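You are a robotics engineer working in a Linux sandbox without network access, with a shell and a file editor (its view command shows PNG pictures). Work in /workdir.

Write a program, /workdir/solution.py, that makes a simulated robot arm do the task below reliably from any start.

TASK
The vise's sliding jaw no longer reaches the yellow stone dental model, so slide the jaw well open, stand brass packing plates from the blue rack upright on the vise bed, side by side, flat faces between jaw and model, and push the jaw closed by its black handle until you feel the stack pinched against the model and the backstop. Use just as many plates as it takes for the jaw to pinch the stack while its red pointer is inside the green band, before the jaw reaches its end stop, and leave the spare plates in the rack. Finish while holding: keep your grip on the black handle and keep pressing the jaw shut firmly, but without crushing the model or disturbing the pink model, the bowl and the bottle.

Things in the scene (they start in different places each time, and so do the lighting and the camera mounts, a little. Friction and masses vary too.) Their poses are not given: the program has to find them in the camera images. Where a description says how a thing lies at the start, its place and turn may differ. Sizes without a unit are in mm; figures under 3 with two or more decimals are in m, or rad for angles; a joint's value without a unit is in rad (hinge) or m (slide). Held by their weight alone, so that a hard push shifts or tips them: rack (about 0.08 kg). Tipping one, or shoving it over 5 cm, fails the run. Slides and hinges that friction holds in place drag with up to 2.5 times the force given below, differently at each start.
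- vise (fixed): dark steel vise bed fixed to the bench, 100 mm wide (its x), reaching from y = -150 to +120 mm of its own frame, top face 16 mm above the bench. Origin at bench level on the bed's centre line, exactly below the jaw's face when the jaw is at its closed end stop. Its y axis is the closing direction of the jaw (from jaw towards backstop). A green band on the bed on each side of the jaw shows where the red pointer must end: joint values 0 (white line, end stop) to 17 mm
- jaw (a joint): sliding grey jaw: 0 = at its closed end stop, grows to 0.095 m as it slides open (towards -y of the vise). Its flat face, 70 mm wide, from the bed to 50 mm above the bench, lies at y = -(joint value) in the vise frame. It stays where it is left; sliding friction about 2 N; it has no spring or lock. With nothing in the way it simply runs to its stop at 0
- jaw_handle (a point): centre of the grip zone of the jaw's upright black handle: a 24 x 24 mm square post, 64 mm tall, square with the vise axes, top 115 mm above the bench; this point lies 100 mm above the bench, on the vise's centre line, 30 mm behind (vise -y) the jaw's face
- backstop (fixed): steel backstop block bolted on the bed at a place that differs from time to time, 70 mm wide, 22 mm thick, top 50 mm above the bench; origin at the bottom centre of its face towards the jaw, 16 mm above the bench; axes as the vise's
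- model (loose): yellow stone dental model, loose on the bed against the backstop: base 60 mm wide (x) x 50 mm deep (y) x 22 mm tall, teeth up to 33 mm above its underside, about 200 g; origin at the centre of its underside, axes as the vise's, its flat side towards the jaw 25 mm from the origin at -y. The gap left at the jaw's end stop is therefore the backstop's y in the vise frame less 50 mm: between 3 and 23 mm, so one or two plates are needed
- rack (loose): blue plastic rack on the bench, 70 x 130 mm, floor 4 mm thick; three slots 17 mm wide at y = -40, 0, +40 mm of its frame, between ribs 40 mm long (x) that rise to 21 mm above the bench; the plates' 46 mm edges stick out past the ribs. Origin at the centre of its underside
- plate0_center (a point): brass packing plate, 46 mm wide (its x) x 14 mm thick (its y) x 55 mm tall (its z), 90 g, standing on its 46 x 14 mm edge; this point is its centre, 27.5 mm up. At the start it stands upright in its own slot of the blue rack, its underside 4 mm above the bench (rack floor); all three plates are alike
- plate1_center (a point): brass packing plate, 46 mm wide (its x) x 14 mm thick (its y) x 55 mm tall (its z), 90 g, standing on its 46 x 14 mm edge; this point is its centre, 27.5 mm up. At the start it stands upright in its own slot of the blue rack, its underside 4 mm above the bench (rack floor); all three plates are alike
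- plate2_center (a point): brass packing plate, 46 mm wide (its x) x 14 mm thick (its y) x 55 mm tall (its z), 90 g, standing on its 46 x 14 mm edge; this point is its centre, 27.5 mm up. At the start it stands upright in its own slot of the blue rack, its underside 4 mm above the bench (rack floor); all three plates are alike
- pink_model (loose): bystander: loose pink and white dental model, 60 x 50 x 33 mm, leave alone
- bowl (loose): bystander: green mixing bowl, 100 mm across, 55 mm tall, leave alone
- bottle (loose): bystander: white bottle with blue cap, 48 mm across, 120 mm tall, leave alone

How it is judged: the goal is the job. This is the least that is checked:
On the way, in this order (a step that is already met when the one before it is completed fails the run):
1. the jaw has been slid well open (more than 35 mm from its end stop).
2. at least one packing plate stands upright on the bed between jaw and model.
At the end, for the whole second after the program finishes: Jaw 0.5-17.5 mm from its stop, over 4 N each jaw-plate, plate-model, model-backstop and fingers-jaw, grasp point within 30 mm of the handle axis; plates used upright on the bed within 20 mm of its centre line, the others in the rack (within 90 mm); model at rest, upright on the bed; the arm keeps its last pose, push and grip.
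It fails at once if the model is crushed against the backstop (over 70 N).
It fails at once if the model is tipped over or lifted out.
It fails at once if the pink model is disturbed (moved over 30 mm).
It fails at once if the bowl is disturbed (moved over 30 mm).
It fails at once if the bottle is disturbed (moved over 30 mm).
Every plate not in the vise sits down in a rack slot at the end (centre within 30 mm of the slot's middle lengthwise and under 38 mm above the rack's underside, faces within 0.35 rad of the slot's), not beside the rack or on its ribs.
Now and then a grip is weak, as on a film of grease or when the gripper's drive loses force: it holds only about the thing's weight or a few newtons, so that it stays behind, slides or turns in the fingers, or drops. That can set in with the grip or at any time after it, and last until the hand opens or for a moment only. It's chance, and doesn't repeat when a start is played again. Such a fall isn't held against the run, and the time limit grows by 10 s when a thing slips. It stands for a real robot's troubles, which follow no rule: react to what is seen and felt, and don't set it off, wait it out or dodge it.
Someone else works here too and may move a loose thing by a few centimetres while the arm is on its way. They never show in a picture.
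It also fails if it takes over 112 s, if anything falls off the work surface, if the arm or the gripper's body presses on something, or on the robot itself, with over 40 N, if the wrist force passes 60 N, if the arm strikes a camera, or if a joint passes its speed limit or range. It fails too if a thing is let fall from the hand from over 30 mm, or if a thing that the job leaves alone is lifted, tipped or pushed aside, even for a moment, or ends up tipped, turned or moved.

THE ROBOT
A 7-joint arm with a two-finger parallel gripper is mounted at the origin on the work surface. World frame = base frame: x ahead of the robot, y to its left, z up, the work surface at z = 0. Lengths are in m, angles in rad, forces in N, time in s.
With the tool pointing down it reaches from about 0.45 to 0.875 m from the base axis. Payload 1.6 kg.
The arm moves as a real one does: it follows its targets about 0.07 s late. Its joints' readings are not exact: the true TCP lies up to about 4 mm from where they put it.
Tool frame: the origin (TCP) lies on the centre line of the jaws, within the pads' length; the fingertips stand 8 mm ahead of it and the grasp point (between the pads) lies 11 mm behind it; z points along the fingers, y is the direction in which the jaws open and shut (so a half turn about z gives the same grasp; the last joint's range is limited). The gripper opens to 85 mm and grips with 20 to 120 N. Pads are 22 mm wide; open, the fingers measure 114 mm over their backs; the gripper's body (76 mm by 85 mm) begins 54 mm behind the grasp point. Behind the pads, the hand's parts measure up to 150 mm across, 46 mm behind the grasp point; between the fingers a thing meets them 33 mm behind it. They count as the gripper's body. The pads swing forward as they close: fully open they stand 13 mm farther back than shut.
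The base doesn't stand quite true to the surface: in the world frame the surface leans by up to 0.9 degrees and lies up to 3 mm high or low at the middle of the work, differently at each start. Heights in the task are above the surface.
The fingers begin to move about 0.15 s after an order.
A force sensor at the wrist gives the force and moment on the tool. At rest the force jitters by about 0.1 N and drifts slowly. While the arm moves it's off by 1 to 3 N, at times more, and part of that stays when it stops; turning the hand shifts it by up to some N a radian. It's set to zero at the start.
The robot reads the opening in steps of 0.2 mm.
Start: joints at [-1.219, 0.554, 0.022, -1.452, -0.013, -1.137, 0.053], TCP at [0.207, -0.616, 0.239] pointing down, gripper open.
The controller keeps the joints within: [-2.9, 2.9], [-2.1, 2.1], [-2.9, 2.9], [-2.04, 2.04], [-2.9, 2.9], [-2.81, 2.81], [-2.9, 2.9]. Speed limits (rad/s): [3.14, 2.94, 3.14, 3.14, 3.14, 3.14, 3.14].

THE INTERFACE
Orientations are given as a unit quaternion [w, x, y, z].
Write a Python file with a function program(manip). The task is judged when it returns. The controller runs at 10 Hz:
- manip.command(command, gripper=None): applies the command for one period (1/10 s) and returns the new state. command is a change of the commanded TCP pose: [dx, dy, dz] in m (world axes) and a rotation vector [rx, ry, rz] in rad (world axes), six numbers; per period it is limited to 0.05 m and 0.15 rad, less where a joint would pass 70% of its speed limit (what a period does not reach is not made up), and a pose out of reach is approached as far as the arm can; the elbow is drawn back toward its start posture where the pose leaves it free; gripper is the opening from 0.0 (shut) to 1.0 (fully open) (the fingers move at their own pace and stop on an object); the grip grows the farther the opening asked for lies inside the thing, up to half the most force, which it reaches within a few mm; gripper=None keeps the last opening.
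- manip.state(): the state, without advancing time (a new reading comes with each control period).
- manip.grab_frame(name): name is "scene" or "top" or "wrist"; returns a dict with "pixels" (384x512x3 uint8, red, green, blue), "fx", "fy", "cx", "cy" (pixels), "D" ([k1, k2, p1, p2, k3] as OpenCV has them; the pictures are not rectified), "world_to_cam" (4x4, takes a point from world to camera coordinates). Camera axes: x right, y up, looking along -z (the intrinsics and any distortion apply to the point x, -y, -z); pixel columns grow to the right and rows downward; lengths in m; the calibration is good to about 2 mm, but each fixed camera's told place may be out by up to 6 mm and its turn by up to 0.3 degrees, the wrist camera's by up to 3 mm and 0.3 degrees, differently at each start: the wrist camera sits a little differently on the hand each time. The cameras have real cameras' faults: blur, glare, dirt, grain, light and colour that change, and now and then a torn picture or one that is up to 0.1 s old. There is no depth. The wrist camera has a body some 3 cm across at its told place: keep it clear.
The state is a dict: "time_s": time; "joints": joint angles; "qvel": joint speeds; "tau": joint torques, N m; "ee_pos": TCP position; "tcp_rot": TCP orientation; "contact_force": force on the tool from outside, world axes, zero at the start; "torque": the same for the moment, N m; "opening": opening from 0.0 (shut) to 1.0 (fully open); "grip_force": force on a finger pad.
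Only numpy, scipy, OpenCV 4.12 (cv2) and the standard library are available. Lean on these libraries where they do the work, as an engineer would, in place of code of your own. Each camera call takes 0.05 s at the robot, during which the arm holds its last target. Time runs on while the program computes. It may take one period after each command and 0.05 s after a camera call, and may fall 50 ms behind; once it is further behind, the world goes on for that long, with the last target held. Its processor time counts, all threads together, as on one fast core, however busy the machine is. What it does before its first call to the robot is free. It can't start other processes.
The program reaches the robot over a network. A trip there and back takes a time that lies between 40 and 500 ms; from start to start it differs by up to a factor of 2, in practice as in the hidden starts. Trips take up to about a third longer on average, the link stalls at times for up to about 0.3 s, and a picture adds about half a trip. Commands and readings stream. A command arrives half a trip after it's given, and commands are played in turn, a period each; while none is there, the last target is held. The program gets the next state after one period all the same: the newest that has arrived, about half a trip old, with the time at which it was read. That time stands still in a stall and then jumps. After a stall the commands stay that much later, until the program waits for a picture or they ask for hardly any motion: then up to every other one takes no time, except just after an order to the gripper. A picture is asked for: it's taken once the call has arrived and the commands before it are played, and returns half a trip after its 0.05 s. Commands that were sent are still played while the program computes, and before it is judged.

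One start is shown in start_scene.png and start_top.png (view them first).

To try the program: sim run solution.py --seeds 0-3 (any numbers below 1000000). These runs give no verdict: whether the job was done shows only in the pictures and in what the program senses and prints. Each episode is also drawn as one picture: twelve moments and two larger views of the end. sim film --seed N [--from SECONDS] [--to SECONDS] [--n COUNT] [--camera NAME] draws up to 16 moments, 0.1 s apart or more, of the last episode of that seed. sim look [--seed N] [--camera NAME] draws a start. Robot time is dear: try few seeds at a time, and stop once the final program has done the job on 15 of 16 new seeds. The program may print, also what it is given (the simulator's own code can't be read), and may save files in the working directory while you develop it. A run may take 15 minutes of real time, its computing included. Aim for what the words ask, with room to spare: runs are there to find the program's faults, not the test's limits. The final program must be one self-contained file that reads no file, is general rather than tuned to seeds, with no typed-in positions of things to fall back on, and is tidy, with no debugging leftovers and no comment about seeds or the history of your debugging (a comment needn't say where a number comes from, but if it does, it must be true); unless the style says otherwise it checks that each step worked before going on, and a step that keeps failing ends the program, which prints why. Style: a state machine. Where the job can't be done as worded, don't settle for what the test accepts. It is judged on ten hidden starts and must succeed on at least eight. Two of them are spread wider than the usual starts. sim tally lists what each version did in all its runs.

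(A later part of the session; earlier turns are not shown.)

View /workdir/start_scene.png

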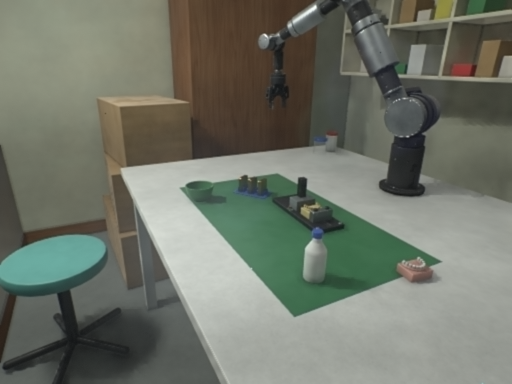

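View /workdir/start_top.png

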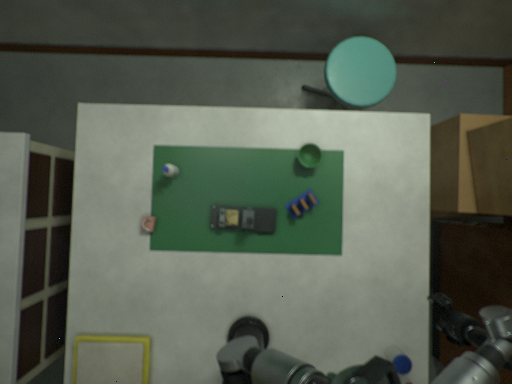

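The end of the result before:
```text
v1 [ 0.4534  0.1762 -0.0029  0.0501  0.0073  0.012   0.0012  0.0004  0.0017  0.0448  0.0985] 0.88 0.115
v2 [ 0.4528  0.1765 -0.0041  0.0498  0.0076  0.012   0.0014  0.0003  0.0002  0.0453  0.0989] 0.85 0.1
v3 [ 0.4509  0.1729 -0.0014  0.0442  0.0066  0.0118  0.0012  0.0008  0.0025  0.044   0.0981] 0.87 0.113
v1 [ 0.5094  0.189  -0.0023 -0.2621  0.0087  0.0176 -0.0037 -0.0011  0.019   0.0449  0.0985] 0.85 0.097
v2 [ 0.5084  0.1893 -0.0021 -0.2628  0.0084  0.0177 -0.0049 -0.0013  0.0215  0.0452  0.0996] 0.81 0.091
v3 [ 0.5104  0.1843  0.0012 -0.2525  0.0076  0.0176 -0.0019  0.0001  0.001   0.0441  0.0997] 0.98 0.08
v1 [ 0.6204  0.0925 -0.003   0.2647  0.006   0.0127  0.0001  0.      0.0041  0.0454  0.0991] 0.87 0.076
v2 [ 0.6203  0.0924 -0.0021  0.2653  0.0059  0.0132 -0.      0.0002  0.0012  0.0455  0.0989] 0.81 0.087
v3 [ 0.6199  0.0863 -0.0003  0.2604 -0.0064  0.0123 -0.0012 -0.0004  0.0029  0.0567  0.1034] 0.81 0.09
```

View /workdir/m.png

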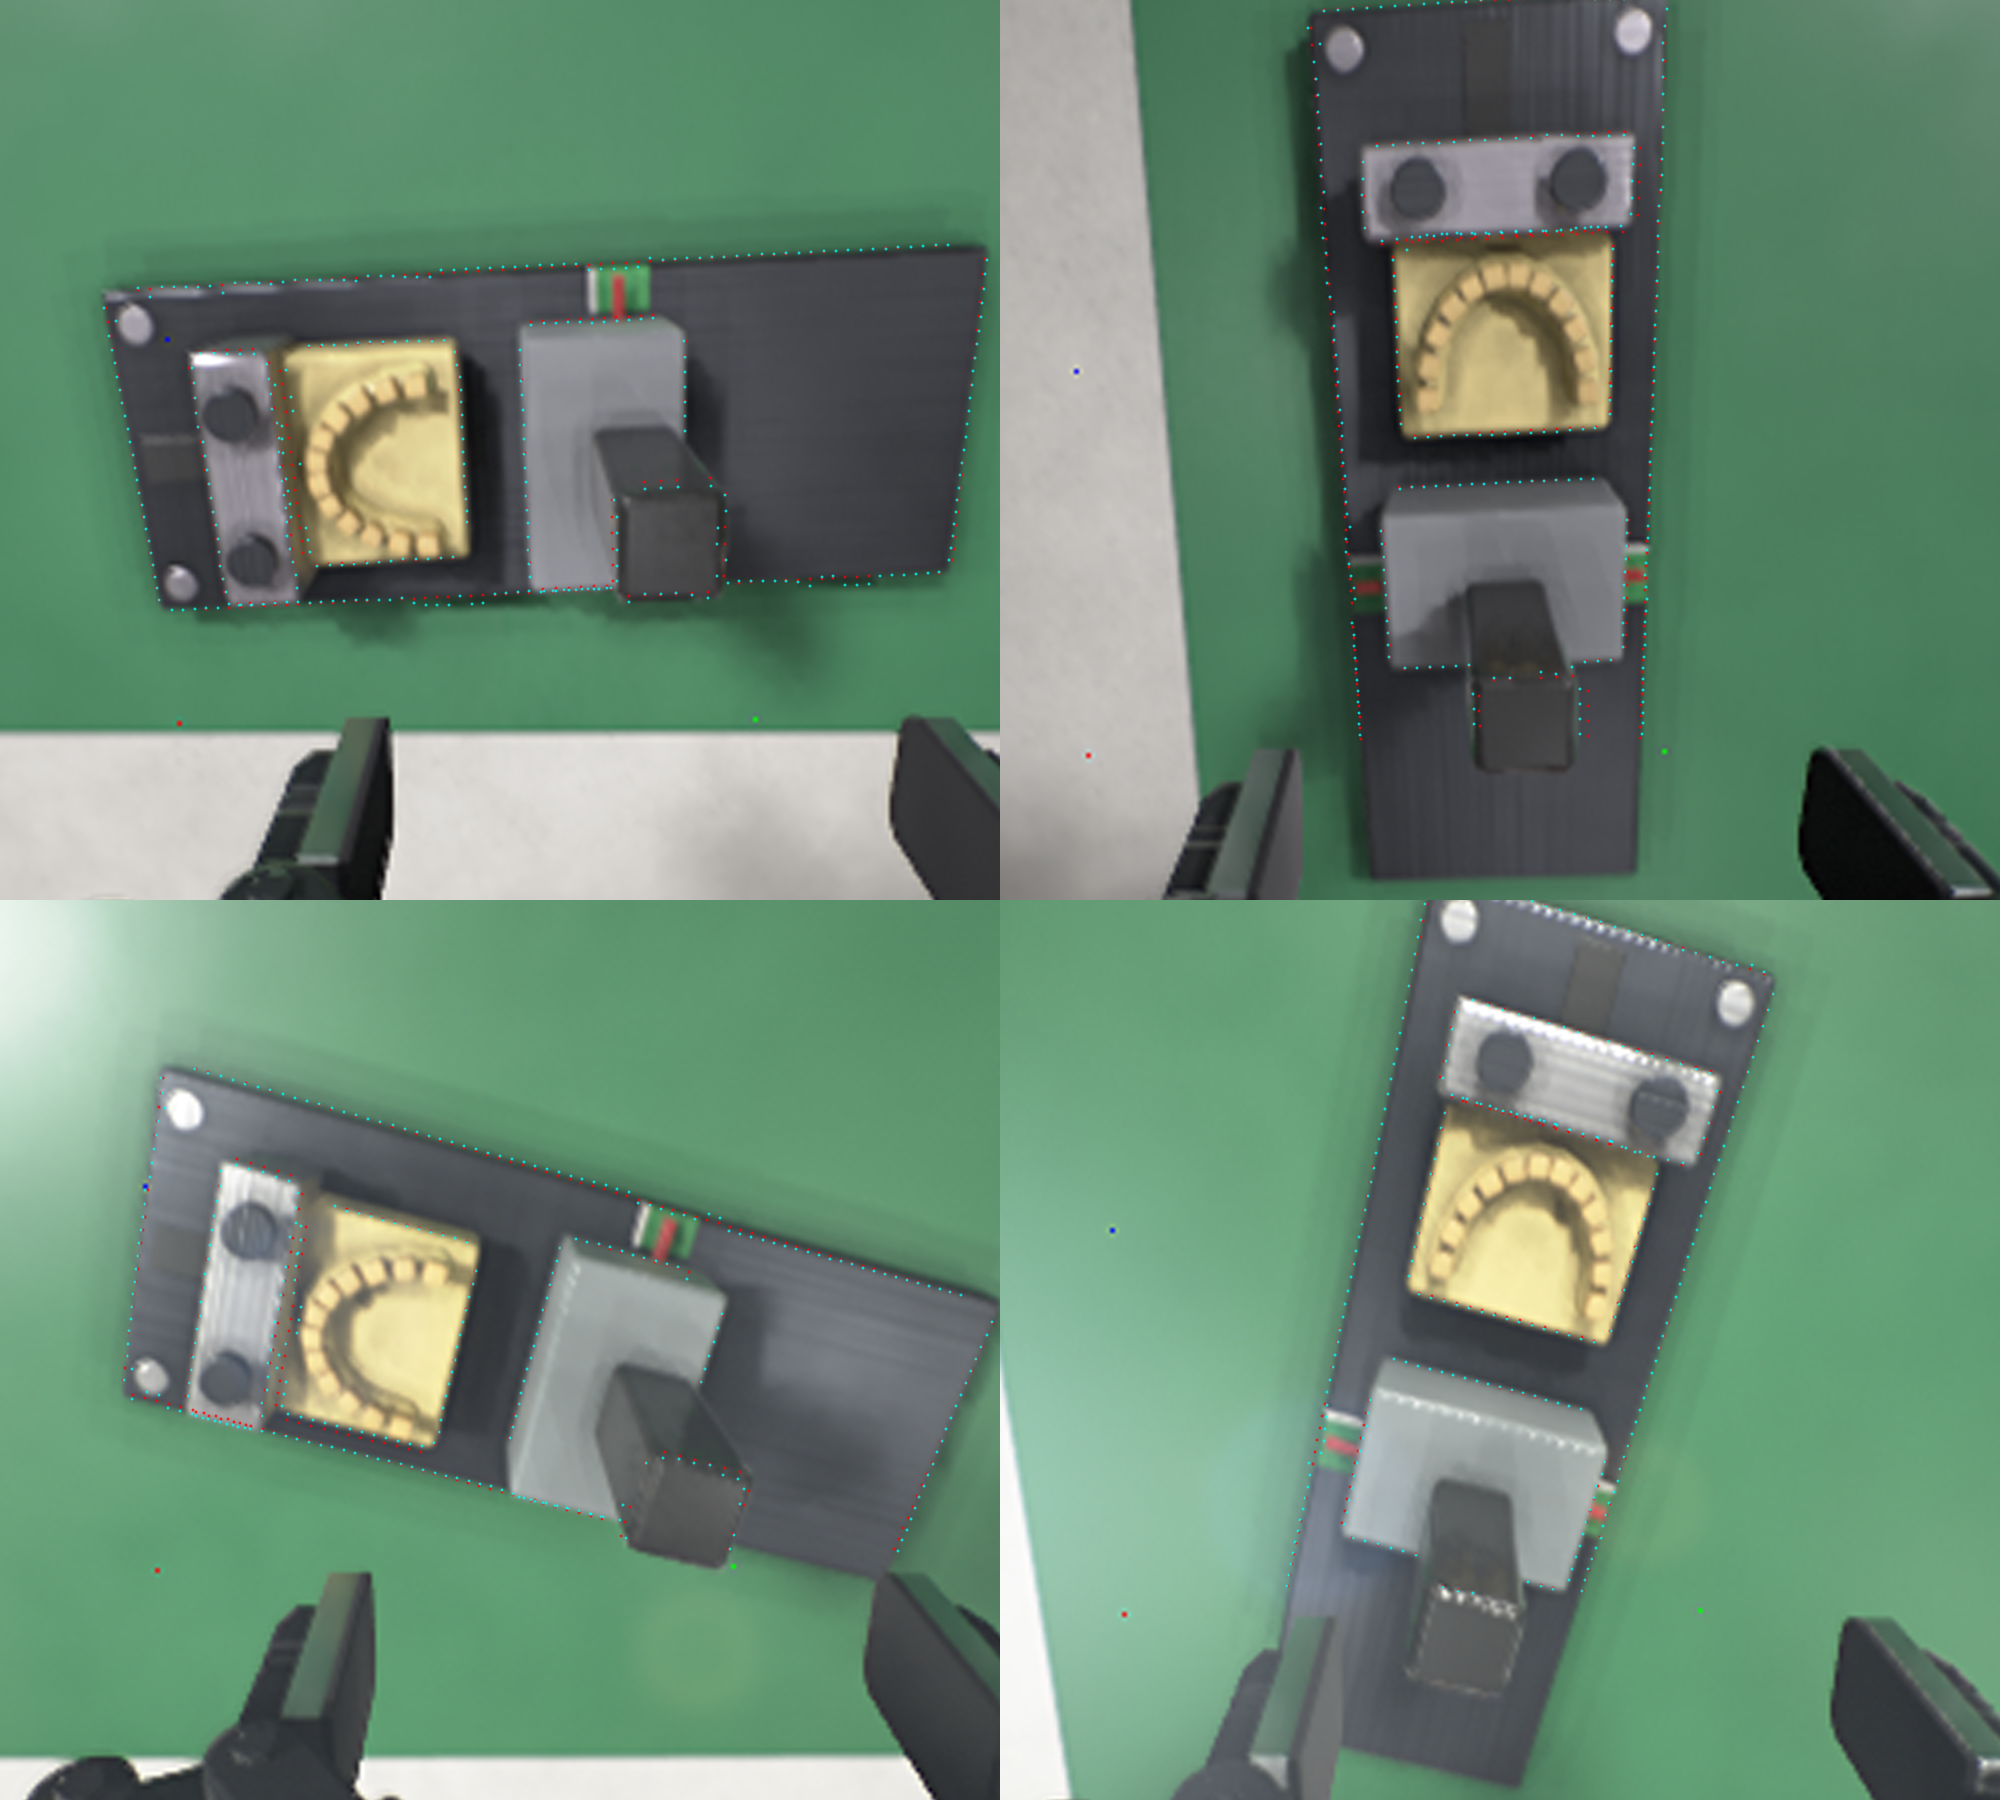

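```bash
cd /workdir; cat > solution.py <<'E'
"""Pack a dental model in a sliding vise with brass plates and hold the jaw shut."""
from collections import namedtuple

import cv2
import numpy as np
from scipy.optimize import least_squares
from scipy.spatial.transform import Rotation

cv2.setNumThreads(1)

UP = np.array([0.0, 0.0, 1.0])
PLATE = np.array([0.046, 0.014, 0.055])
BED_TOP = 0.016
RACK_FLOOR = 0.004
SLOTS = (-0.04, 0.0, 0.04)
STROKE = 0.085
PAD_BACK = 0.011
GRIP_DEPTH = 0.014
TRAVEL_Z = 0.16
JAW_OPEN = 0.075


class StepFailed(Exception):
    pass


def turn(yaw):
    c, s = np.cos(yaw), np.sin(yaw)
    return np.array([[c, -s, 0.0], [s, c, 0.0], [0.0, 0.0, 1.0]])


def wrap(angle):
    return (angle + np.pi) % (2 * np.pi) - np.pi


def down(yaw):
    return Rotation.from_euler("xz", [np.pi, yaw])


# ---------------------------------------------------------------- vision

Box = namedtuple("Box", "base axes size edges")


class Picture:
    def __init__(self, frame, last_row=383):
        self.rgb = cv2.GaussianBlur(frame["pixels"].astype(np.float32), (0, 0), 0.7)
        self.to_cam = np.array(frame["world_to_cam"])
        self.eye = np.linalg.inv(self.to_cam)[:3, 3]
        self.focal = np.array([frame["fx"], frame["fy"]])
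        self.middle = np.array([frame["cx"], frame["cy"]])
        self.radial = np.array(frame["D"])[[0, 1, 4]]
        self.last_row = last_row

    def project(self, points):
        cam = points @ self.to_cam[:3, :3].T + self.to_cam[:3, 3]
        ray = cam[..., :2] * [1, -1] / np.maximum(-cam[..., 2:], 1e-3)
        r2 = (ray * ray).sum(-1, keepdims=True)
        k1, k2, k3 = self.radial
        return ray * (1 + r2 * (k1 + r2 * (k2 + r2 * k3))) * self.focal + self.middle

    def feature(self, name):
        r, g, b = cv2.split(self.rgb)
        if name == "dark":
            return -np.log(g + 10)
        if name == "yellow":
            return np.clip((np.minimum(r, g) - b) / (r + g + b + 30) * 3, 0, None)
        if name == "blue":
            return np.clip((b - np.maximum(r, g)) / (b + 20), 0, 0.3)
        if name == "red":
            return np.clip(r - np.maximum(g, b), 0, None)
        return np.clip(np.minimum(r - 0.9 * g, g - b), 0, None)

    def plan(self, image, centre, yaw, half, cell):
        nx, ny = (np.array(half) / cell).round().astype(int)
        y, x = np.mgrid[-ny:ny + 1, -nx:nx + 1] * cell
        points = centre + np.stack([x, y, 0 * x], -1) @ turn(yaw).T
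        pixels = self.project(points).astype(np.float32)
        return cv2.remap(image, pixels, None, cv2.INTER_LINEAR, borderMode=cv2.BORDER_REPLICATE), points

    def find_rectangle(self, name, size, near, reach, yaws, cell, rim):
        image = self.feature(name)
        inner = (np.array(size[1::-1]) / cell / 2).round().astype(int) * 2 + 1
        pad = max(round(rim / cell), 1)
        inside = np.pad(np.ones(inner, np.float32), pad)
        kernel = inside / inside.sum() - (1 - inside) / (1 - inside).sum()
        half = np.array(kernel.shape[::-1]) // 2
        best = (-np.inf, None, None)
        for yaw in yaws:
            plan, points = self.plan(image, near, yaw, half * cell + reach, cell)
            _, score, _, (col, row) = cv2.minMaxLoc(cv2.matchTemplate(plan, kernel, cv2.TM_CCORR))
            if score > best[0]:
                best = (score, points[row + half[1], col + half[0]], yaw)
        return best

    def outline(self, box):
        eye = (self.eye - box.base) @ box.axes
        spots, ways = [], []
        for axis in (0, 1):
            count = max(int(box.size[1 - axis] / 0.004), 4)
            for side in (-1, 1):
                spot = np.ones((count, 3))
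                spot[:, axis] = side / 2
                spot[:, 1 - axis] = np.linspace(-0.5, 0.5, count + 2)[1:-1]
                if box.edges == "outline" and side * eye[axis] > box.size[axis] / 2:
                    spot[:, 2] = 0
                spots.append(spot * box.size)
                ways.append(np.tile(np.eye(3)[1 - axis], (count, 1)))
        keep = slice(None if box.edges else 0)
        return np.vstack(spots)[keep], np.vstack(ways)[keep]

    def hidden(self, points, boxes):
        hidden = np.zeros(len(points), bool)
        for box in boxes:
            start = (points - box.base) @ box.axes - UP * box.size[2] / 2
            way = (self.eye - points) @ box.axes + 1e-12
            half = np.array(box.size) / 2 - 3e-4
            a, b = (-half - start) / way, (half - start) / way
            hidden |= np.maximum(a, b).min(1) > np.maximum(np.minimum(a, b).max(1), 0)
        return hidden

    def fit(self, shape, guess, spread, reaches=(5, 3, 2, 2)):
        guess, spread = np.array(guess, float), np.array(spread, float)
        image = np.sqrt(self.rgb)
        scaled = np.zeros(len(guess))
        for reach in reaches:
            boxes = shape(guess + scaled * spread)
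            outlines = [self.outline(box) for box in boxes]

            def edge_points(x):
                placed = zip(shape(guess + x * spread), outlines)
                return np.vstack([box.base + spots @ box.axes.T for box, (spots, _) in placed])

            points = edge_points(scaled)
            ways = np.vstack([ways @ box.axes.T for box, (_, ways) in zip(boxes, outlines)])
            pixels = self.project(points)
            along = self.project(points + 1e-3 * ways) - pixels
            along /= np.linalg.norm(along, axis=1, keepdims=True) + 1e-9
            across = along[:, ::-1] * [1, -1]
            seen = ~self.hidden(points, boxes) & np.all((pixels > 3) & (pixels < [508, self.last_row]), 1)
            steps = np.arange(-reach - 0.5, reach + 0.6, 0.25)
            probes = pixels[:, None] + steps[:, None] * across[:, None]
            profile = np.mean([cv2.remap(image, (probes + k * along[:, None]).astype(np.float32), None,
                                         cv2.INTER_LINEAR) for k in (-1.5, 0, 1.5)], 0)
            slope, steps = np.linalg.norm(profile[:, 4:] - profile[:, :-4], axis=2), steps[2:-2]
            peak = np.argmax(slope * np.exp(-0.5 * (steps / reach) ** 2), 1)
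            strength = slope[np.arange(len(slope)), peak]
            crest = np.clip(slope - 0.7 * strength[:, None], 0, None) * (abs(steps - steps[peak, None]) < 1.3)
            targets = pixels + across * (crest @ steps / (crest.sum(1) + 1e-9))[:, None]
            weight = np.clip(strength / 0.8, 0, 1) * seen * (strength > 0.2)

            def misses(x):
                return ((self.project(edge_points(x)) - targets) * across).sum(1)

            scaled = least_squares(lambda x: np.r_[weight * misses(x), 0.7 * x], scaled, loss="cauchy",
                                   f_scale=max(reach / 4, 0.6), max_nfev=6).x
        support = ((weight > 0.3) & (abs(misses(scaled)) < 1)).sum() / max(seen.sum(), 12)
        return guess + scaled * spread, support


class Frame:
    def __init__(self, origin, yaw):
        self.origin, self.yaw, self.axes = np.array(origin, float), yaw, turn(yaw)

    def world(self, x, y, z):
        return self.origin + self.axes @ [x, y, z]

    def local(self, point):
        return (point - self.origin) @ self.axes


class Vise(Frame):
    def __init__(self, values):
        super().__init__(values[:3], values[3])
        self.values = np.array(values)
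        self.jaw, self.gap, self.model_x, self.model_y, self.model_turn = values[4:9]
        self.lean = values[9:11]

    def boxes(self):
        axes = self.axes @ np.array([[1, 0, -self.lean[0]], [0, 1, -self.lean[1]], [*self.lean, 1]])

        def box(x, y, z, size, edges, yaw=0.0):
            return Box(self.origin + axes @ [x, y, z], axes @ turn(yaw), np.array(size), edges)

        return [box(0, -0.015, 0, (0.1, 0.27, BED_TOP), "outline"),
                box(0, -self.jaw - 0.0225, BED_TOP, (0.07, 0.045, 0.034), "outline"),
                box(0, -self.jaw - 0.03, 0.05, (0.024, 0.024, 0.065), None),
                box(0, self.gap + 0.061, BED_TOP, (0.07, 0.022, 0.034), "top"),
                box(self.model_x, self.gap + self.model_y + 0.025, BED_TOP, (0.06, 0.05, 0.022), "outline",
                    self.model_turn)]


def spot_vise(top):
    _, model, _ = top.find_rectangle("yellow", (0.05, 0.05), np.array([0.62, 0, 0.038]), np.array([0.3, 0.55]),
                                     [0.0], 0.004, 0.02)
    model[2] = BED_TOP
    dark = top.feature("dark")

    def bed_contrast(yaw):
        plan, _ = top.plan(dark, model + turn(yaw) @ [0, -0.11, 0], yaw, (0.08, 0.07), 0.004)
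        return plan[:, 10:31].mean() - max(plan[:, :6].mean(), plan[:, -6:].mean())

    yaw = max(np.arange(-np.pi, np.pi, 0.03), key=bed_contrast)
    return Frame(model - turn(yaw) @ [0, 0.038, BED_TOP], yaw)


def spot_rack(top):
    score, centre, _ = top.find_rectangle("blue", (0.09, 0.09), np.array([0.62, 0, 0.015]), np.array([0.3, 0.55]),
                                          [0.0], 0.004, 0.03)
    return centre * [1, 1, 0]


def read_pointer(pic, vise):
    plan, points = pic.plan(pic.feature("red"), vise.world(0, -0.0775, BED_TOP + 0.002), vise.yaw,
                            (0.047, 0.055), 0.001)
    profile = np.r_[plan[:, :10].T, plan[:, -10:].T].mean(0)
    row = np.argmax(cv2.GaussianBlur(profile[:, None], (0, 0), 1.0))
    return -vise.local(points[row, 0])[1] - 0.03


def measure_vise(pic, rough):
    if isinstance(rough, Vise):
        bed = rough
    else:
        _, centre, yaw = pic.find_rectangle("dark", (0.1, 0.27), rough.world(0, -0.015, BED_TOP), 0.03,
                                            rough.yaw + np.arange(-0.2, 0.21, 0.025), 0.002, 0.006)
        bed = Frame(centre + turn(yaw) @ [0, 0.015, -BED_TOP], yaw)
    _, model, _ = pic.find_rectangle("yellow", (0.06, 0.05), bed.world(0, 0.038, 0.038), 0.03, [bed.yaw],
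                                     0.001, 0.005)
    x, y, _ = bed.local(model)
    guess = [*bed.origin, bed.yaw, read_pointer(pic, bed), y - 0.025, x, 0, 0, 0, 0]
    spread = [0.005, 0.005, 0.005, 0.03, 0.005, 0.005, 0.003, 0.002, 0.05, 0.005, 0.005]
    values, support = pic.fit(lambda v: Vise(v).boxes(), guess, spread)
    return Vise(values), support


def find_plate(pic, near, reach, yaws, size=PLATE):
    contrast, top, yaw = pic.find_rectangle("brass", size, near + UP * size[2], reach, yaws, 0.001, 0.004)
    values, support = pic.fit(lambda v: [Box(v[:3], turn(v[3]), size, "top")],
                              [*(top - UP * size[2]), yaw], [0.003, 0.003, 0.001, 0.05], (3, 2))
    print('   plate', contrast, support, values)
    return Frame(values[:3], values[3]) if contrast > 6 and support > 0.6 else None


def measure_rack(pic, near):
    _, centre, yaw = pic.find_rectangle("blue", (0.07, 0.13), near + UP * RACK_FLOOR, 0.07,
                                        np.arange(0, np.pi, 0.08), 0.003, 0.009)
    rough = Frame(centre - UP * RACK_FLOOR, yaw)

    def shape(v):
        rack = Frame(v[:3], v[3])
        plates = [Box(rack.world(0, y, RACK_FLOOR), rack.axes, PLATE + 0.004, None) for y in SLOTS]
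        return [Box(rack.origin, rack.axes, np.array([0.07, 0.13, RACK_FLOOR]), "top")] + plates

    values, support = pic.fit(shape, [*rough.origin, yaw], [0.005, 0.005, 0.003, 0.08])
    return Frame(values[:3], values[3]), support


# ---------------------------------------------------------------- motion

class Arm:
    def __init__(self, manip):
        self.manip = manip
        self.state = manip.state()
        self.target, self.attitude = self.position, self.rotation

    position = property(lambda self: np.array(self.state["ee_pos"]))
    rotation = property(lambda self: Rotation.from_quat(self.state["tcp_rot"], scalar_first=True))
    force = property(lambda self: np.array(self.state["contact_force"]))
    width = property(lambda self: self.state["opening"] * STROKE)
    time = property(lambda self: self.state["time_s"])

    def step(self, target=None, attitude=None, width=None):
        target = self.target if target is None else target
        attitude = self.attitude if attitude is None else attitude
        change = np.r_[target - self.target, (attitude * self.attitude.inv()).as_rotvec()]
        self.state = self.manip.command(change, None if width is None else width / STROKE)
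        self.target, self.attitude = target, attitude

    def move(self, target, attitude=None, width=None, speed=0.35, stop=None):
        start, facing = self.target, self.attitude
        swing = np.zeros(3) if attitude is None else (attitude * facing.inv()).as_rotvec()
        length = np.linalg.norm(target - start)
        count = int(np.ceil(10 * max(1.5 * length / speed, 1.5 * np.linalg.norm(swing) / 1.3,
                                     np.sqrt(6 * length / 1.2), 0.2)))
        for t in np.linspace(0, 1, count + 1)[1:]:
            share = t * t * (3 - 2 * t)
            self.step(start + share * (target - start), Rotation.from_rotvec(share * swing) * facing, width)
            if stop and stop():
                return False
        return True

    def settle(self):
        for _ in range(15):
            self.step()
            if np.linalg.norm(self.position - self.target) < 0.0015 and np.abs(self.state["qvel"]).max() < 0.02:
                return
        print('   not settled', self.position - self.target, self.state['joints'])

    def fingers(self, width):
        widths = []
        for _ in range(25):
            self.step(width=width)
            widths.append((self.time, self.width))
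            earlier = [w for t, w in widths if t <= self.time - 0.15]
            if abs(self.width - width) < 0.002:
                break
            if self.state["grip_force"] > 15 and width < self.width and earlier and abs(earlier[-1] - self.width) < 0.0005:
                break

    def look(self):
        self.settle()
        return Picture(self.manip.grab_frame("wrist"), 215)


# ---------------------------------------------------------------- job

class Job:
    def __init__(self, manip):
        self.arm = Arm(manip)
        self.placed = []

    def survey(self):
        top = Picture(self.arm.manip.grab_frame("top"))
        self.vise, self.rack = spot_vise(top), Frame(spot_rack(top), 0.0)
        return self.inspect_vise

    def inspect_vise(self):
        arm = self.arm
        arm.move(self.vise.world(0, -0.015, TRAVEL_Z), down(self.vise.yaw), STROKE)
        self.vise, support = measure_vise(arm.look(), self.vise)
        print('   vise', self.vise.values, support)
        self.needed = 1 if self.vise.gap < 0.012 else 2
        if len(self.placed) >= self.needed:
            return self.close_jaw
        return self.open_jaw if self.vise.jaw < JAW_OPEN - 0.01 else self.pick_plate

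    def take_handle(self):
        arm, vise = self.arm, self.vise
        arm.move(vise.world(0, -vise.jaw - 0.031, 0.135), down(vise.yaw), 0.06)
        arm.move(vise.world(0, -vise.jaw - 0.031, 0.1 - PAD_BACK), speed=0.15)
        arm.fingers(0.0)

    def open_jaw(self):
        arm, vise = self.arm, self.vise
        self.take_handle()
        arm.move(arm.target + vise.axes[:, 1] * (vise.jaw - JAW_OPEN), speed=0.1)
        arm.settle()
        arm.fingers(0.05)
        arm.move(arm.target * [1, 1, 0] + UP * 0.135)
        return self.inspect_vise

    def pick_plate(self):
        arm = self.arm
        yaw = np.pi / 2
        arm.move(self.rack.origin * [1, 1, 0] + UP * TRAVEL_Z - turn(yaw) @ [0.04, 0, 0], down(yaw), 0.07)
        pic = arm.look()
        self.rack, support = measure_rack(pic, self.rack.origin)
        rack = self.rack
        print('   rack', rack.origin, rack.yaw, support)
        plates = [find_plate(pic, rack.world(0, y, RACK_FLOOR), np.array([0.015, 0.006]), [rack.yaw]) for y in SLOTS]
        plate = min((p for p in plates if p), key=lambda p: np.linalg.norm(p.origin - self.vise.origin))
        yaw = wrap(2 * (plate.yaw + np.pi / 2 - 1.2)) / 2 + 1.2
        arm.move(plate.world(0, 0, 0.085), down(yaw))
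        plate = find_plate(arm.look(), plate.origin, 0.01, [plate.yaw])
        arm.move(plate.world(0, 0, PLATE[2] - GRIP_DEPTH - PAD_BACK), speed=0.12)
        arm.fingers(0.03)
        arm.move(arm.target + UP * 0.03, speed=0.1)
        arm.look()
        arm.move(arm.target * [1, 1, 0] + UP * TRAVEL_Z, speed=0.2)
        return self.place_plate

    def place_plate(self):
        arm, vise = self.arm, self.vise
        y = vise.gap - 0.017 - 0.024 * len(self.placed)
        arm.move(vise.world(0, y, TRAVEL_Z), down(vise.yaw + np.pi / 2))
        arm.move(vise.world(0, y, 0.11))
        arm.look()
        arm.move(vise.world(0, y, BED_TOP + 0.03 + 0.007), speed=0.12)
        arm.settle()
        rest = arm.force
        for _ in range(30):
            arm.step(arm.target - UP * 0.0007)
            if (arm.force - rest)[2] > 3:
                break
        for _ in range(5):
            arm.step()
        arm.fingers(0.065)
        arm.move(vise.world(0, y, TRAVEL_Z), speed=0.2)
        self.placed.append(y)
        return self.inspect_vise if len(self.placed) >= self.needed else self.pick_plate

    def close_jaw(self):
        arm, vise = self.arm, self.vise
        self.take_handle()
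        arm.settle()
        rest, way = arm.force, vise.axes[:, 1]
        expected = len(self.placed) * PLATE[1] - vise.gap
        arm.move(arm.target + way * (vise.jaw - expected - 0.006), speed=0.05)
        for _ in range(60):
            arm.step(arm.target + way * 0.0004)
            if (rest - arm.force) @ way > 16:
                break
        for _ in range(25):
            arm.step()
        Picture(arm.manip.grab_frame("wrist"))
        return None

    def run(self):
        state = self.survey
        while state:
            print(f"{self.arm.time:5.1f} s  {state.__name__}")
            state = state()


def program(manip):
    Job(manip).run()
E
cat > harness.py <<'E'

_program = program
def program(manip):
    import pickle, traceback, time as _t, os
    np.set_printoptions(precision=4, suppress=True, linewidth=170)
    log = {'steps': [], 'frames': []}
    class W:
        cum = np.zeros(3)
        def state(s): return manip.state()
        def command(s, c, gripper=None):
            gripper = HOOK(s, log, gripper)
            st = manip.command(c, gripper); s.cum = s.cum + c[:3]
            log['steps'].append(dict(st, cum=s.cum, g=gripper)); return st
        def grab_frame(s, n):
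            f = manip.grab_frame(n); log['frames'].append(dict(f, name=n, s=manip.state(), i=len(log['steps']))); return f
    try:
        _program(W())
    except Exception:
        print(traceback.format_exc())
    finally:
        fn = 'data/r%d.pkl' % (int(_t.time()*100) % 10**8); pickle.dump(log, open(fn, 'wb')); print('LOG', fn)
def HOOK(w, log, g): return g
E
cat > dev.sh <<'E'
cd /workdir; cat solution.py harness.py $2 > dev.py; sim run dev.py --seeds $1
E
cat > fr.py <<'E'
import pickle,sys,cv2,numpy as np
d=pickle.load(open(sys.argv[1],'rb')); F=d['frames']
idx=eval(sys.argv[2]) if len(sys.argv)>2 else range(len(F))
ims=[]
for i in idx:
    im=F[i]['pixels'][...,::-1].copy(); cv2.putText(im,'%d t=%.1f'%(i,F[i]['s']['time_s']),(5,20),0,.7,(0,255,255),2); ims.append(im)
n=min(4,len(ims))
while len(ims)%n: ims.append(ims[0]*0)
cv2.imwrite('m.png',np.vstack([np.hstack(ims[i:i+n]) for i in range(0,len(ims),n)]))
E
cat > tr.py <<'E'
import pickle,sys,numpy as np
np.set_printoptions(precision=1,suppress=True,linewidth=170,floatmode='fixed')
d=pickle.load(open(sys.argv[1],'rb')); p0=d['frames'][0]['s']['ee_pos']
for s in d['steps']:
    if float(sys.argv[2])<=s['time_s']<=float(sys.argv[3]): print('%.2f'%s['time_s'],(p0+s['cum'])*1e3,s['ee_pos']*1e3,s['contact_force'],'w%.1f g%.0f'%(s['opening']*85,s['grip_force']),'' if s['g'] is None else '%.0f'%(s['g']*85),'q4 %.3f'%s['joints'][3])
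E
bash dev.sh 2
```

```text
seed 2: stopped at 7.47 s: the force at the wrist passed 60 N (7.47 s, 0.13 s of it while the program computed)
  peaks (forces smoothed over 0.04 s; joint_speed as a share of its limit): {'wrist_N': 60.04, 'joint_speed': 0.6}
  printed:
      0.0 s  survey
      0.0 s  inspect_vise
       not settled [ 0.0001 -0.0005  0.0004] [ 0.5076  0.498  -0.1686 -1.8001  0.1059 -0.8515  0.5512]
       vise [ 0.5324  0.1752 -0.0157 -0.463   0.0609  0.0209 -0.0448 -0.0045  0.2156 -0.0005 -0.0027] 0.28807947019867547
      5.5 s  open_jaw
    LOG data/r22384555.pkl
seed 2 drawn, picture: /workdir/pics/film_5_2.png
1 run
```

```bash
cd /workdir; cat > t3.py <<'E'
from solution import *
import pickle,glob,time
np.set_printoptions(precision=4,suppress=True,linewidth=170)
for fn in sorted(glob.glob('data/p*.pkl')):
    d=pickle.load(open(fn,'rb')); top=Picture(d['top']); t=time.time(); v=spot_vise(top); r=spot_rack(top); print(v.origin,v.yaw,r,time.time()-t)
    for k in ('v1','v2','v3'):
        t=time.time(); w,s=measure_vise(Picture(d[k],215),v); print(k,w.values,s,time.time()-t)
    for k in ('r1','r2'):
        t=time.time(); pic=Picture(d[k],215); w,s=measure_rack(pic,r); print(k,w.origin,w.yaw,s,time.time()-t)
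        for y in SLOTS: find_plate(pic,w.world(0,y,.004),np.array([.015,.006]),[w.yaw])
d=pickle.load(open('data/r22384555.pkl','rb'));v=spot_vise(Picture(d['frames'][0]));print(v.origin,v.yaw)
E
python3 t3.py; python3 fr.py data/r22384555.pkl; python3 tr.py data/r22384555.pkl 2 8
```

View /workdir/m.png

```text
[0.45   0.1661 0.    ] -0.05159265358981324 [ 0.44 -0.14  0.  ] 0.058548688888549805
v1 [ 0.4343  0.1765 -0.0029  0.0723  0.1025  0.0092  0.0208  0.0009 -0.0106  0.0007 -0.0485] 0.4542372881355932 0.09915685653686523
v2 [ 0.4525  0.1774 -0.0047  0.0488  0.0094  0.0108  0.0018  0.0003  0.001   0.0239 -0.0185] 0.9057239057239057 0.10426688194274902
v3 [ 0.434   0.1727  0.0013  0.0533  0.0383  0.0074  0.0185  0.0011 -0.0088  0.0011 -0.0884] 0.5702127659574469 0.09705877304077148
r1 [ 0.4404 -0.1546 -0.0049] 2.9863134510277973 1.0 0.04745602607727051
   plate 35.90080261230469 1.0 [ 0.4456 -0.1151 -0.0009  2.984 ]
   plate 35.75798034667969 1.0 [ 0.441  -0.1547 -0.0008  2.9839]
   plate 33.55088806152344 1.0 [ 0.4333 -0.1942 -0.0012  2.9748]
r2 [ 0.4396 -0.1544 -0.0047] 2.9873791841071315 1.0 0.04362201690673828
   plate 37.34993362426758 0.9166666666666666 [ 0.4445 -0.1147 -0.0007  2.9878]
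   plate 37.9990234375 1.0 [ 0.4401 -0.1545 -0.0009  2.988 ]
   plate 32.900672912597656 1.0 [ 0.4317 -0.1934 -0.0057  2.9799]
[0.5142 0.1913 0.    ] -0.2615926535898119 [ 0.508 -0.232  0.   ] 0.0521388053894043
v1 [ 0.5099  0.189  -0.0021 -0.2498  0.0086  0.0174 -0.0031 -0.001   0.0103  0.0182 -0.0017] 0.8634920634920635 0.09760189056396484
v2 [ 0.5348  0.1817 -0.0074 -0.4678  0.0427  0.0069 -0.0406 -0.0015  0.1959 -0.0007 -0.0635] 0.2913907284768212 0.09568214416503906
v3 [ 0.5105  0.1845  0.0003 -0.2527  0.0078  0.0175 -0.002  -0.0001  0.0012 -0.0036  0.001 ] 0.9629629629629629 0.09482121467590332
r1 [ 0.5051 -0.2504 -0.004 ] 0.07550874487404419 1.0 0.04326748847961426
   plate 48.58733367919922 1.0 [ 0.5084 -0.2904 -0.      0.0706]
   plate 49.70907974243164 1.0 [ 0.5047 -0.2502 -0.0001  0.0695]
   plate 48.149200439453125 1.0 [ 0.5034 -0.2101  0.      0.0677]
r2 [ 0.5049 -0.2498 -0.0038] 0.07595128202857306 1.0 0.038804054260253906
   plate 50.059043884277344 1.0 [ 0.508  -0.2897 -0.0009  0.0706]
   plate 46.65120315551758 1.0 [ 0.5043 -0.2495 -0.0009  0.0718]
   plate 40.39413833618164 1.0 [ 0.5031 -0.2096  0.0002  0.0734]
[0.6195 0.0958 0.    ] 0.3084073464101844 [ 0.596 -0.168  0.   ] 0.047748565673828125
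v1 [ 0.6368  0.0946 -0.002   0.2026  0.1025  0.0143 -0.0185 -0.0004  0.0611  0.0009 -0.0011] 0.3664383561643836 0.08259868621826172
v2 [ 0.6359  0.0978 -0.0017  0.2306  0.1025  0.01   -0.0187  0.0007  0.0361 -0.0367 -0.0498] 0.3867595818815331 0.08465766906738281
v3 [ 0.6421  0.0929  0.0002  0.2803  0.0405  0.012  -0.0237 -0.0001 -0.0135  0.0006 -0.001 ] 0.459915611814346 0.08866167068481445
r1 [ 0.6055 -0.1949  0.0018] 2.7666396786048444 1.0 0.042432546615600586
   plate 37.045345306396484 1.0 [ 0.6212 -0.158   0.0056  2.7572]
   plate 35.5853157043457 1.0 [ 0.6049 -0.1944  0.0054  2.7577]
   plate 33.453304290771484 1.0 [ 0.5906 -0.2318  0.0055  2.7562]
r2 [ 0.6049 -0.1946  0.0017] 2.76637299655184 1.0 0.04922032356262207
   plate 33.54343032836914 1.0 [ 0.6207 -0.1575  0.0054  2.7465]
   plate 33.3997917175293 1.0 [ 0.6041 -0.1932  0.0028  2.7607]
   plate 28.80122947692871 1.0 [ 0.5898 -0.2313  0.0035  2.757 ]
[0.5142 0.1913 0.    ] -0.2615926535898119
2.05 [ 340.1 -267.6  204.2] [ 302.5 -364.7  214.8] [ 0.2 -0.6  0.2] w85.0 g0 85 q4 -1.957
2.13 [ 352.4 -235.5  201.0] [ 312.3 -339.4  212.4] [-0.5  0.2 -0.4] w85.0 g0 85 q4 -1.990
2.26 [ 364.7 -203.4  197.8] [ 328.3 -300.1  208.9] [-0.2 -0.1  0.0] w85.0 g0 85 q4 -2.028
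2.33 [ 376.9 -171.4  194.7] [ 337.7 -276.3  207.2] [ 0.7  0.6 -0.4] w85.0 g0 85 q4 -2.035
2.44 [ 389.1 -139.6  191.5] [ 349.6 -243.0  204.0] [-1.0 -0.1  0.1] w85.0 g0 85 q4 -2.036
2.55 [ 401.1 -108.4  188.4] [ 362.7 -207.6  199.8] [-0.7 -0.1  0.7] w85.0 g0 85 q4 -2.036
2.64 [412.8 -77.7 185.3] [ 373.8 -177.5  196.3] [-0.1  0.0 -0.4] w85.0 g0 85 q4 -2.036
2.75 [424.2 -48.0 182.4] [ 386.7 -142.8  192.6] [-0.1  1.2 -1.1] w85.0 g0 85 q4 -2.035
2.85 [435.2 -19.2 179.5] [ 398.6 -111.6  189.5] [-0.4  1.4 -0.2] w85.0 g0 85 q4 -2.033
2.95 [445.8   8.3 176.8] [410.1 -81.2 186.6] [-0.2 -0.1  0.2] w85.0 g0 85 q4 -2.030
3.04 [455.8  34.4 174.2] [420.8 -53.7 184.2] [ 0.8 -0.2  0.5] w85.0 g0 85 q4 -2.022
3.11 [465.1  58.9 171.7] [428.2 -34.5 182.5] [0.3 0.6 0.0] w85.0 g0 85 q4 -2.014
3.24 [473.9  81.7 169.5] [442.5   2.6 178.8] [ 0.2 -0.6 -0.4] w85.0 g0 85 q4 -1.993
3.34 [481.8 102.4 167.4] [453.1  28.8 176.1] [ 1.1 -0.1  0.9] w85.0 g0 85 q4 -1.972
3.45 [488.9 121.0 165.6] [463.4  55.6 173.4] [-0.2  1.1  0.2] w85.0 g0 85 q4 -1.948
3.56 [495.2 137.3 163.9] [473.2  80.5 170.9] [ 0.7  0.9 -0.2] w85.0 g0 85 q4 -1.921
3.64 [500.4 151.0 162.6] [480.2  98.2 168.8] [-0.1 -0.4  0.6] w85.0 g0 85 q4 -1.900
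3.73 [504.6 162.0 161.5] [486.5 114.2 166.8] [-0.4 -0.2  0.5] w85.0 g0 85 q4 -1.880
3.85 [507.7 170.1 160.7] [494.6 135.2 164.4] [-0.3  0.6  1.0] w85.0 g0 85 q4 -1.851
3.96 [509.6 175.1 160.2] [500.4 150.3 162.8] [ 0.5  0.7 -0.0] w85.0 g0 85 q4 -1.830
4.05 [510.3 176.8 160.0] [504.3 160.5 161.8] [ 1.0  0.1 -0.5] w85.0 g0 85 q4 -1.816
4.15 [510.3 176.8 160.0] [507.5 168.8 161.0] [-0.4  0.8  0.1] w85.0 g0  q4 -1.803
4.25 [510.3 176.8 160.0] [509.5 174.1 160.5] [ 0.3  0.7 -0.1] w85.0 g0  q4 -1.796
4.32 [510.3 176.8 160.0] [510.1 175.8 160.3] [0.1 0.4 0.0] w85.0 g0  q4 -1.794
4.46 [510.3 176.8 160.0] [510.1 177.2 160.1] [-0.1  0.4  0.2] w85.0 g0  q4 -1.793
4.56 [510.3 176.8 160.0] [510.4 177.2 160.1] [0.1 0.3 0.1] w85.0 g0  q4 -1.793
4.66 [510.3 176.8 160.0] [510.6 177.0 160.4] [0.1 0.3 0.3] w85.0 g0  q4 -1.794
4.75 [510.3 176.8 160.0] [510.4 176.6 160.5] [0.0 0.3 0.1] w85.0 g0  q4 -1.795
4.84 [510.3 176.8 160.0] [510.3 176.4 160.5] [ 0.1  0.4 -0.0] w85.0 g0  q4 -1.796
4.95 [510.3 176.8 160.0] [510.4 176.4 160.5] [ 0.0  0.4 -0.0] w85.0 g0  q4 -1.797
5.06 [510.3 176.8 160.0] [510.4 176.3 160.4] [0.1 0.4 0.0] w85.0 g0  q4 -1.797
5.14 [510.3 176.8 160.0] [510.4 176.3 160.4] [0.1 0.3 0.3] w85.0 g0  q4 -1.798
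5.22 [510.3 176.8 160.0] [510.4 176.3 160.4] [-0.1  0.3 -0.0] w85.0 g0  q4 -1.798
5.34 [510.3 176.8 160.0] [510.4 176.3 160.4] [0.0 0.2 0.1] w85.0 g0  q4 -1.799
5.45 [510.3 176.8 160.0] [510.4 176.3 160.4] [0.3 0.2 0.0] w85.0 g0  q4 -1.800
5.55 [510.3 176.8 160.0] [510.4 176.3 160.4] [ 0.1  0.1 -0.0] w85.0 g0  q4 -1.800
6.11 [509.2 172.2 157.8] [510.4 176.4 160.4] [0.1 0.3 0.1] w85.0 g0 60 q4 -1.802
6.22 [506.5 160.2 151.9] [510.4 176.4 160.4] [0.1 0.2 0.0] w85.0 g0 60 q4 -1.802
6.33 [502.8 143.8 144.0] [510.4 175.9 160.1] [0.3 0.9 0.2] w85.0 g0 60 q4 -1.803
6.44 [498.8 126.0 135.3] [508.9 170.4 156.8] [0.6 1.6 0.4] w81.5 g0 60 q4 -1.814
6.53 [495.1 109.6 127.4] [506.1 159.0 151.7] [1.4 0.4 0.2] w69.5 g0 60 q4 -1.832
6.63 [492.4  97.7 121.6] [502.8 142.4 144.6] [-0.7 -0.3 -0.0] w60.1 g0 60 q4 -1.856
6.72 [491.4  93.0 119.3] [499.0 125.7 136.8] [ 0.6  0.8 -0.4] w59.9 g0 60 q4 -1.879
6.80 [491.4  93.0 114.5] [496.5 114.0 130.9] [ 1.4  0.9 -0.1] w59.9 g0  q4 -1.895
6.93 [491.4  93.0 103.1] [492.4  96.7 122.1] [ 0.1 -0.7  0.2] w59.9 g0  q4 -1.916
7.03 [491.4  93.0  89.5] [491.4  91.7 119.4] [-0.2 -0.2  0.1] w59.9 g0  q4 -1.922
7.09 [491.4  93.0  78.1] [491.9  91.5 118.2] [0.1 0.1 0.3] w59.9 g0  q4 -1.923
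7.24 [491.4  93.0  73.3] [492.5  92.4 106.0] [ 0.3 -0.2  1.0] w59.9 g0  q4 -1.932
7.33 [491.4  93.0  73.3] [491.6  92.7  92.6] [-0.3  0.5 -0.4] w59.9 g0 0 q4 -1.940
```

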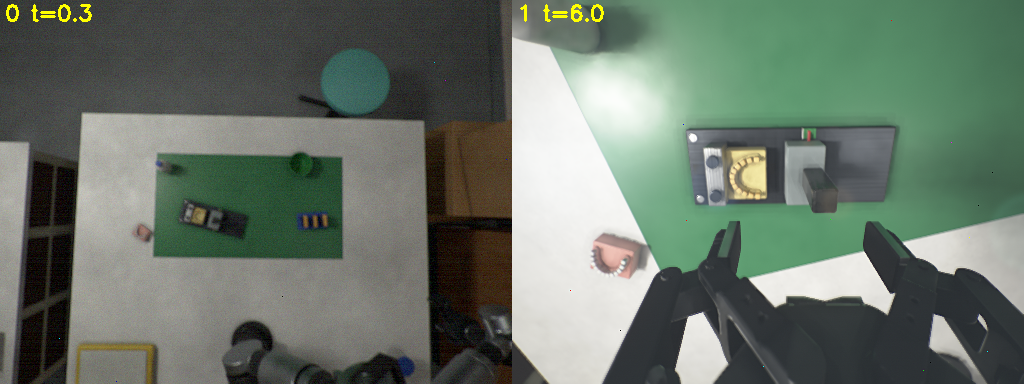

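```bash
cd /workdir; python3 - <<'E'
s=open('solution.py').read()
s=s.replace("""        kernel = inside / inside.sum() - (1 - inside) / (1 - inside).sum()
""","""        outside = 1 - inside
        if hollow:
            inside[2 * pad:-2 * pad, 2 * pad:-2 * pad] = 0
        kernel = inside / inside.sum() - outside / outside.sum()
""").replace("yaws, cell, rim):","yaws, cell, rim, hollow=False):").replace("0.025), 0.002, 0.006)","0.025), 0.002, 0.008, hollow=True)")
s=s.replace("""            scaled = least_squares(lambda x: np.r_[weight * misses(x), 0.7 * x], scaled, loss="cauchy",
                                   f_scale=max(reach / 4, 0.6), max_nfev=6).x
""","""            def residuals(x):
                miss, knee = misses(x), max(reach / 4, 0.6)
                return np.r_[weight * np.sign(miss) * knee * np.sqrt(np.log1p((miss / knee) ** 2)), 0.7 * x]

            scaled = least_squares(residuals, scaled, max_nfev=6).x
""")
open('solution.py','w').write(s)
E
python3 t3.py | grep -v plate; cat > t4.py <<'E'
import pickle,glob,numpy as np
from scipy.spatial.transform import Rotation as R
from scipy.optimize import least_squares
np.set_printoptions(precision=4,suppress=True,linewidth=170)
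d=pickle.load(open('data/r22384555.pkl','rb'))
S=d['steps']
for s in S[14:32:2]: print(np.hypot(*s['ee_pos'][:2]),R.from_quat(s['tcp_rot'],scalar_first=True).as_matrix()[:,2],s['joints'])
for fn in glob.glob('data/p*.pkl'):
    d=pickle.load(open(fn,'rb')); S+= [d[k]['s'] for k in d if k!='top']
def fk(q,p):
    T=np.eye(3);x=np.zeros(3)
    for i,(ax,sg) in enumerate(zip('zyzyzyz',(1,1,1,-1,1,-1,1))):
        T=T@R.from_euler(ax,sg*q[i]).as_matrix()
        if i%2==0: x=x+T@[0,0,p[i//2]]
    return x
r=least_squares(lambda p:np.concatenate([fk(s['joints'],p)-s['ee_pos'] for s in S]),[.3,.4,.4,.3]);print(r.x,abs(r.fun).max())
E
python3 t4.py
```

```text
[0.45   0.1661 0.    ] -0.05159265358981324 [ 0.44 -0.14  0.  ] 0.05999279022216797
v1 [ 0.453   0.1763 -0.0037  0.0495  0.0073  0.0121  0.0016  0.0003  0.0025  0.0077 -0.0019] 0.875 0.10486388206481934
v2 [ 0.4525  0.1767 -0.0045  0.0482  0.0081  0.0118  0.0017  0.0003  0.0031  0.0106 -0.0048] 0.8789808917197452 0.1013939380645752
v3 [ 0.4512  0.1741 -0.0057  0.0458  0.0088  0.011   0.0017 -0.0006  0.0048  0.008  -0.0035] 0.8920863309352518 0.10072994232177734
r1 [ 0.4404 -0.1546 -0.0043] 2.9863420404125476 1.0 0.04817008972167969
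r2 [ 0.4396 -0.1544 -0.0045] 2.9873800531806256 1.0 0.04615330696105957
[0.5142 0.1913 0.    ] -0.2615926535898119 [ 0.508 -0.232  0.   ] 0.053006887435913086
v1 [ 0.5098  0.1889 -0.002  -0.2492  0.0085  0.0175 -0.0033 -0.0009  0.0087  0.0061  0.0005] 0.8549382716049383 0.09872865676879883
v2 [ 0.5093  0.1891 -0.0012 -0.2484  0.0084  0.0175 -0.0026 -0.001   0.0031  0.0061  0.0021] 0.912751677852349 0.09421110153198242
v3 [ 0.5105  0.1845  0.0003 -0.2528  0.0078  0.0175 -0.002  -0.0002  0.002  -0.0028  0.0007] 0.9592592592592593 0.09612488746643066
r1 [ 0.5051 -0.2504 -0.0035] 0.07541588471516561 1.0 0.043662071228027344
r2 [ 0.5049 -0.2498 -0.0036] 0.07596635672780516 1.0 0.04496455192565918
[0.6195 0.0958 0.    ] 0.3084073464101844 [ 0.596 -0.168  0.   ] 0.05396723747253418
v1 [ 0.6203  0.0925 -0.0038  0.2644  0.0062  0.0127  0.0002 -0.0001  0.005   0.0043 -0.0058] 0.899390243902439 0.10499954223632812
v2 [ 0.6259  0.094  -0.0019  0.2588  0.0059  0.0131 -0.006   0.0002  0.0094 -0.0001 -0.0018] 0.6085626911314985 0.1019430160522461
v3 [ 0.6182  0.0863 -0.0024  0.2652  0.0073  0.0117  0.0005 -0.0009 -0.0043 -0.0043 -0.0052] 0.9844961240310077 0.10062599182128906
r1 [ 0.6055 -0.1949  0.0017] 2.7666443711138244 1.0 0.04528307914733887
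r2 [ 0.6049 -0.1946  0.0016] 2.766410752829467 1.0 0.04621767997741699
[0.5142 0.1913 0.    ] -0.2615926535898119
0.5073005852312616 [ 0.0012 -0.     -1.    ] [-0.9553  0.3282  0.0297 -1.8661 -0.0106 -0.9466  0.0887]
0.47385341024798483 [ 0.0016 -0.0001 -1.    ] [-0.8555  0.2775  0.0423 -1.9568 -0.0133 -0.9064  0.1308]
0.4447478622253447 [ 0.0025 -0.0009 -1.    ] [-0.6917  0.2409  0.0151 -2.0277 -0.0036 -0.8705  0.1764]
0.42573124492142755 [ 0.0049 -0.0014 -1.    ] [-0.3707  0.258  -0.2026 -2.0363  0.0704 -0.8487  0.1718]
0.41376252328952245 [ 0.0014 -0.0001 -1.    ] [-0.0562  0.2965 -0.3791 -2.0362  0.1473 -0.8329  0.1819]
0.4139416012234329 [ 0.0004 -0.0002 -1.    ] [ 0.1511  0.3235 -0.4272 -2.0331  0.181  -0.8201  0.2384]
0.4241777324428845 [ 0.0023  0.0019 -1.    ] [ 0.2582  0.3378 -0.3889 -2.0222  0.1772 -0.811   0.3162]
0.44253867298974014 [ 0.0025  0.0019 -1.    ] [ 0.3467  0.3646 -0.3453 -1.9926  0.1702 -0.809   0.3841]
0.46675053620319273 [ 0.0037  0.0018 -1.    ] [ 0.418   0.3999 -0.3041 -1.9481  0.1629 -0.8129  0.4376]
[-2.0826  0.4228  0.4561 -2.1706] 0.04385390747989387
```

```bash
cd /workdir; python3 - <<'E'
s=open('solution.py').read()
s=s.replace("""        if name == "yellow":""","""        if name == "steel":
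            return -np.log(g + 10) - 3 * np.clip(np.log((g + 10) / (np.maximum(r, b) + 10)), 0, 0.25)
        if name == "yellow":""").replace('find_rectangle("dark", (0.1','find_rectangle("steel", (0.1')
s=s.replace("reaches=(5, 3, 2, 2)","reaches=(7, 4, 3, 2, 2)")
s=s.replace("""        for _ in range(15):
            self.step()
            if np.linalg.norm(self.position - self.target) < 0.0015 and np.abs(self.state["qvel"]).max() < 0.02:
                return
""","""        for _ in range(15):
            self.step()
            if (np.linalg.norm(self.position - self.target) < 0.0015
                    and (self.rotation * self.attitude.inv()).magnitude() < 0.006):
                return
""")
s=s.replace("""            self.step(start + share * (target - start), Rotation.from_rotvec(share * swing) * facing, width)
""","""            point = start + share * (target - start)
            point[:2] *= max(1, nearest / np.hypot(*point[:2]))
            self.step(point, Rotation.from_rotvec(share * swing) * facing, width)
""").replace("""        length = np.linalg.norm(target - start)
""","""        length = np.linalg.norm(target - start)
        nearest = min(np.hypot(*start[:2]), np.hypot(*target[:2]), 0.47)
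""")
s=s.replace("""        self.needed = 1""","""        assert support > 0.7
        self.needed = 1""")
open('solution.py','w').write(s)
E
python3 t3.py | grep ^v;  bash dev.sh 3
```

```text
v1 [ 0.453   0.1763 -0.0037  0.0495  0.0073  0.0121  0.0016  0.0003  0.0026  0.0077 -0.0018] 0.8945686900958466 0.11057829856872559
v2 [ 0.4525  0.1767 -0.0045  0.0482  0.0081  0.0118  0.0017  0.0003  0.0028  0.0106 -0.0047] 0.9022801302931596 0.10494685173034668
v3 [ 0.4512  0.1741 -0.0057  0.0458  0.0088  0.011   0.0017 -0.0007  0.0046  0.008  -0.0035] 0.8920863309352518 0.10735106468200684
v1 [ 0.5098  0.189  -0.002  -0.2491  0.0085  0.0175 -0.0033 -0.0009  0.0086  0.0061  0.0002] 0.8549382716049383 0.10845732688903809
v2 [ 0.5093  0.1891 -0.0012 -0.2483  0.0084  0.0175 -0.0049 -0.001   0.005   0.0062  0.002 ] 0.8993288590604027 0.11081528663635254
v3 [ 0.5105  0.1845  0.0003 -0.2527  0.0078  0.0175 -0.002  -0.0002  0.0021 -0.0028  0.0009] 0.9555555555555556 0.1030876636505127
v1 [ 0.6203  0.0925 -0.0038  0.2644  0.0062  0.0127  0.0002 -0.0001  0.005   0.0043 -0.0058] 0.899390243902439 0.09863829612731934
v2 [ 0.6201  0.0927 -0.003   0.2654  0.0065  0.0127  0.0001  0.0003  0.0034  0.0077 -0.0072] 0.8470948012232415 0.10044670104980469
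v3 [ 0.6182  0.0863 -0.0024  0.2653  0.0073  0.0117  0.0005 -0.0009 -0.0044 -0.0042 -0.0052] 0.9844961240310077 0.10792279243469238
seed 3: ran (37.7 s, 0.36 s of it while the program computed)
  peaks (forces smoothed over 0.04 s; joint_speed as a share of its limit): {'wrist_N': 29.18, 'joint_speed': 0.55}
  printed:
      0.0 s  survey
      0.0 s  inspect_vise
       vise [ 0.452   0.1769 -0.0046  0.0501  0.0081  0.0118  0.0021  0.0003 -0.0043  0.0016 -0.0051] 0.8087248322147651
      3.9 s  open_jaw
      8.5 s  inspect_vise
       vise [ 0.4515  0.1762 -0.0043  0.0516  0.075   0.0118  0.0023 -0.0011 -0.0036 -0.0041 -0.0016] 0.8271186440677966
      9.4 s  pick_plate
       rack [ 0.435  -0.1555 -0.0042] 2.9845302022247933 1.0
       plate 37.00544738769531 1.0 [ 0.4403 -0.1157 -0.0002  2.9857]
       plate 35.75627517700195 1.0 [ 0.4357 -0.1555 -0.0001  2.9884]
       plate 33.7769775390625 1.0 [ 0.4282 -0.1947 -0.0004  2.9838]
       plate 35.55619430541992 1.0 [ 0.4403 -0.115  -0.0001  2.9847]
     16.9 s  place_plate
     24.5 s  inspect_vise
       vise [ 0.4511  0.1752 -0.0045  0.0535  0.0752  0.0119  0.0025 -0.0017 -0.0034 -0.0022 -0.0044] 0.8779661016949153
     26.6 s  close_jaw
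    LOG data/r22392081.pkl
seed 3 drawn, picture: /workdir/pics/film_6_3.png
1 run
```

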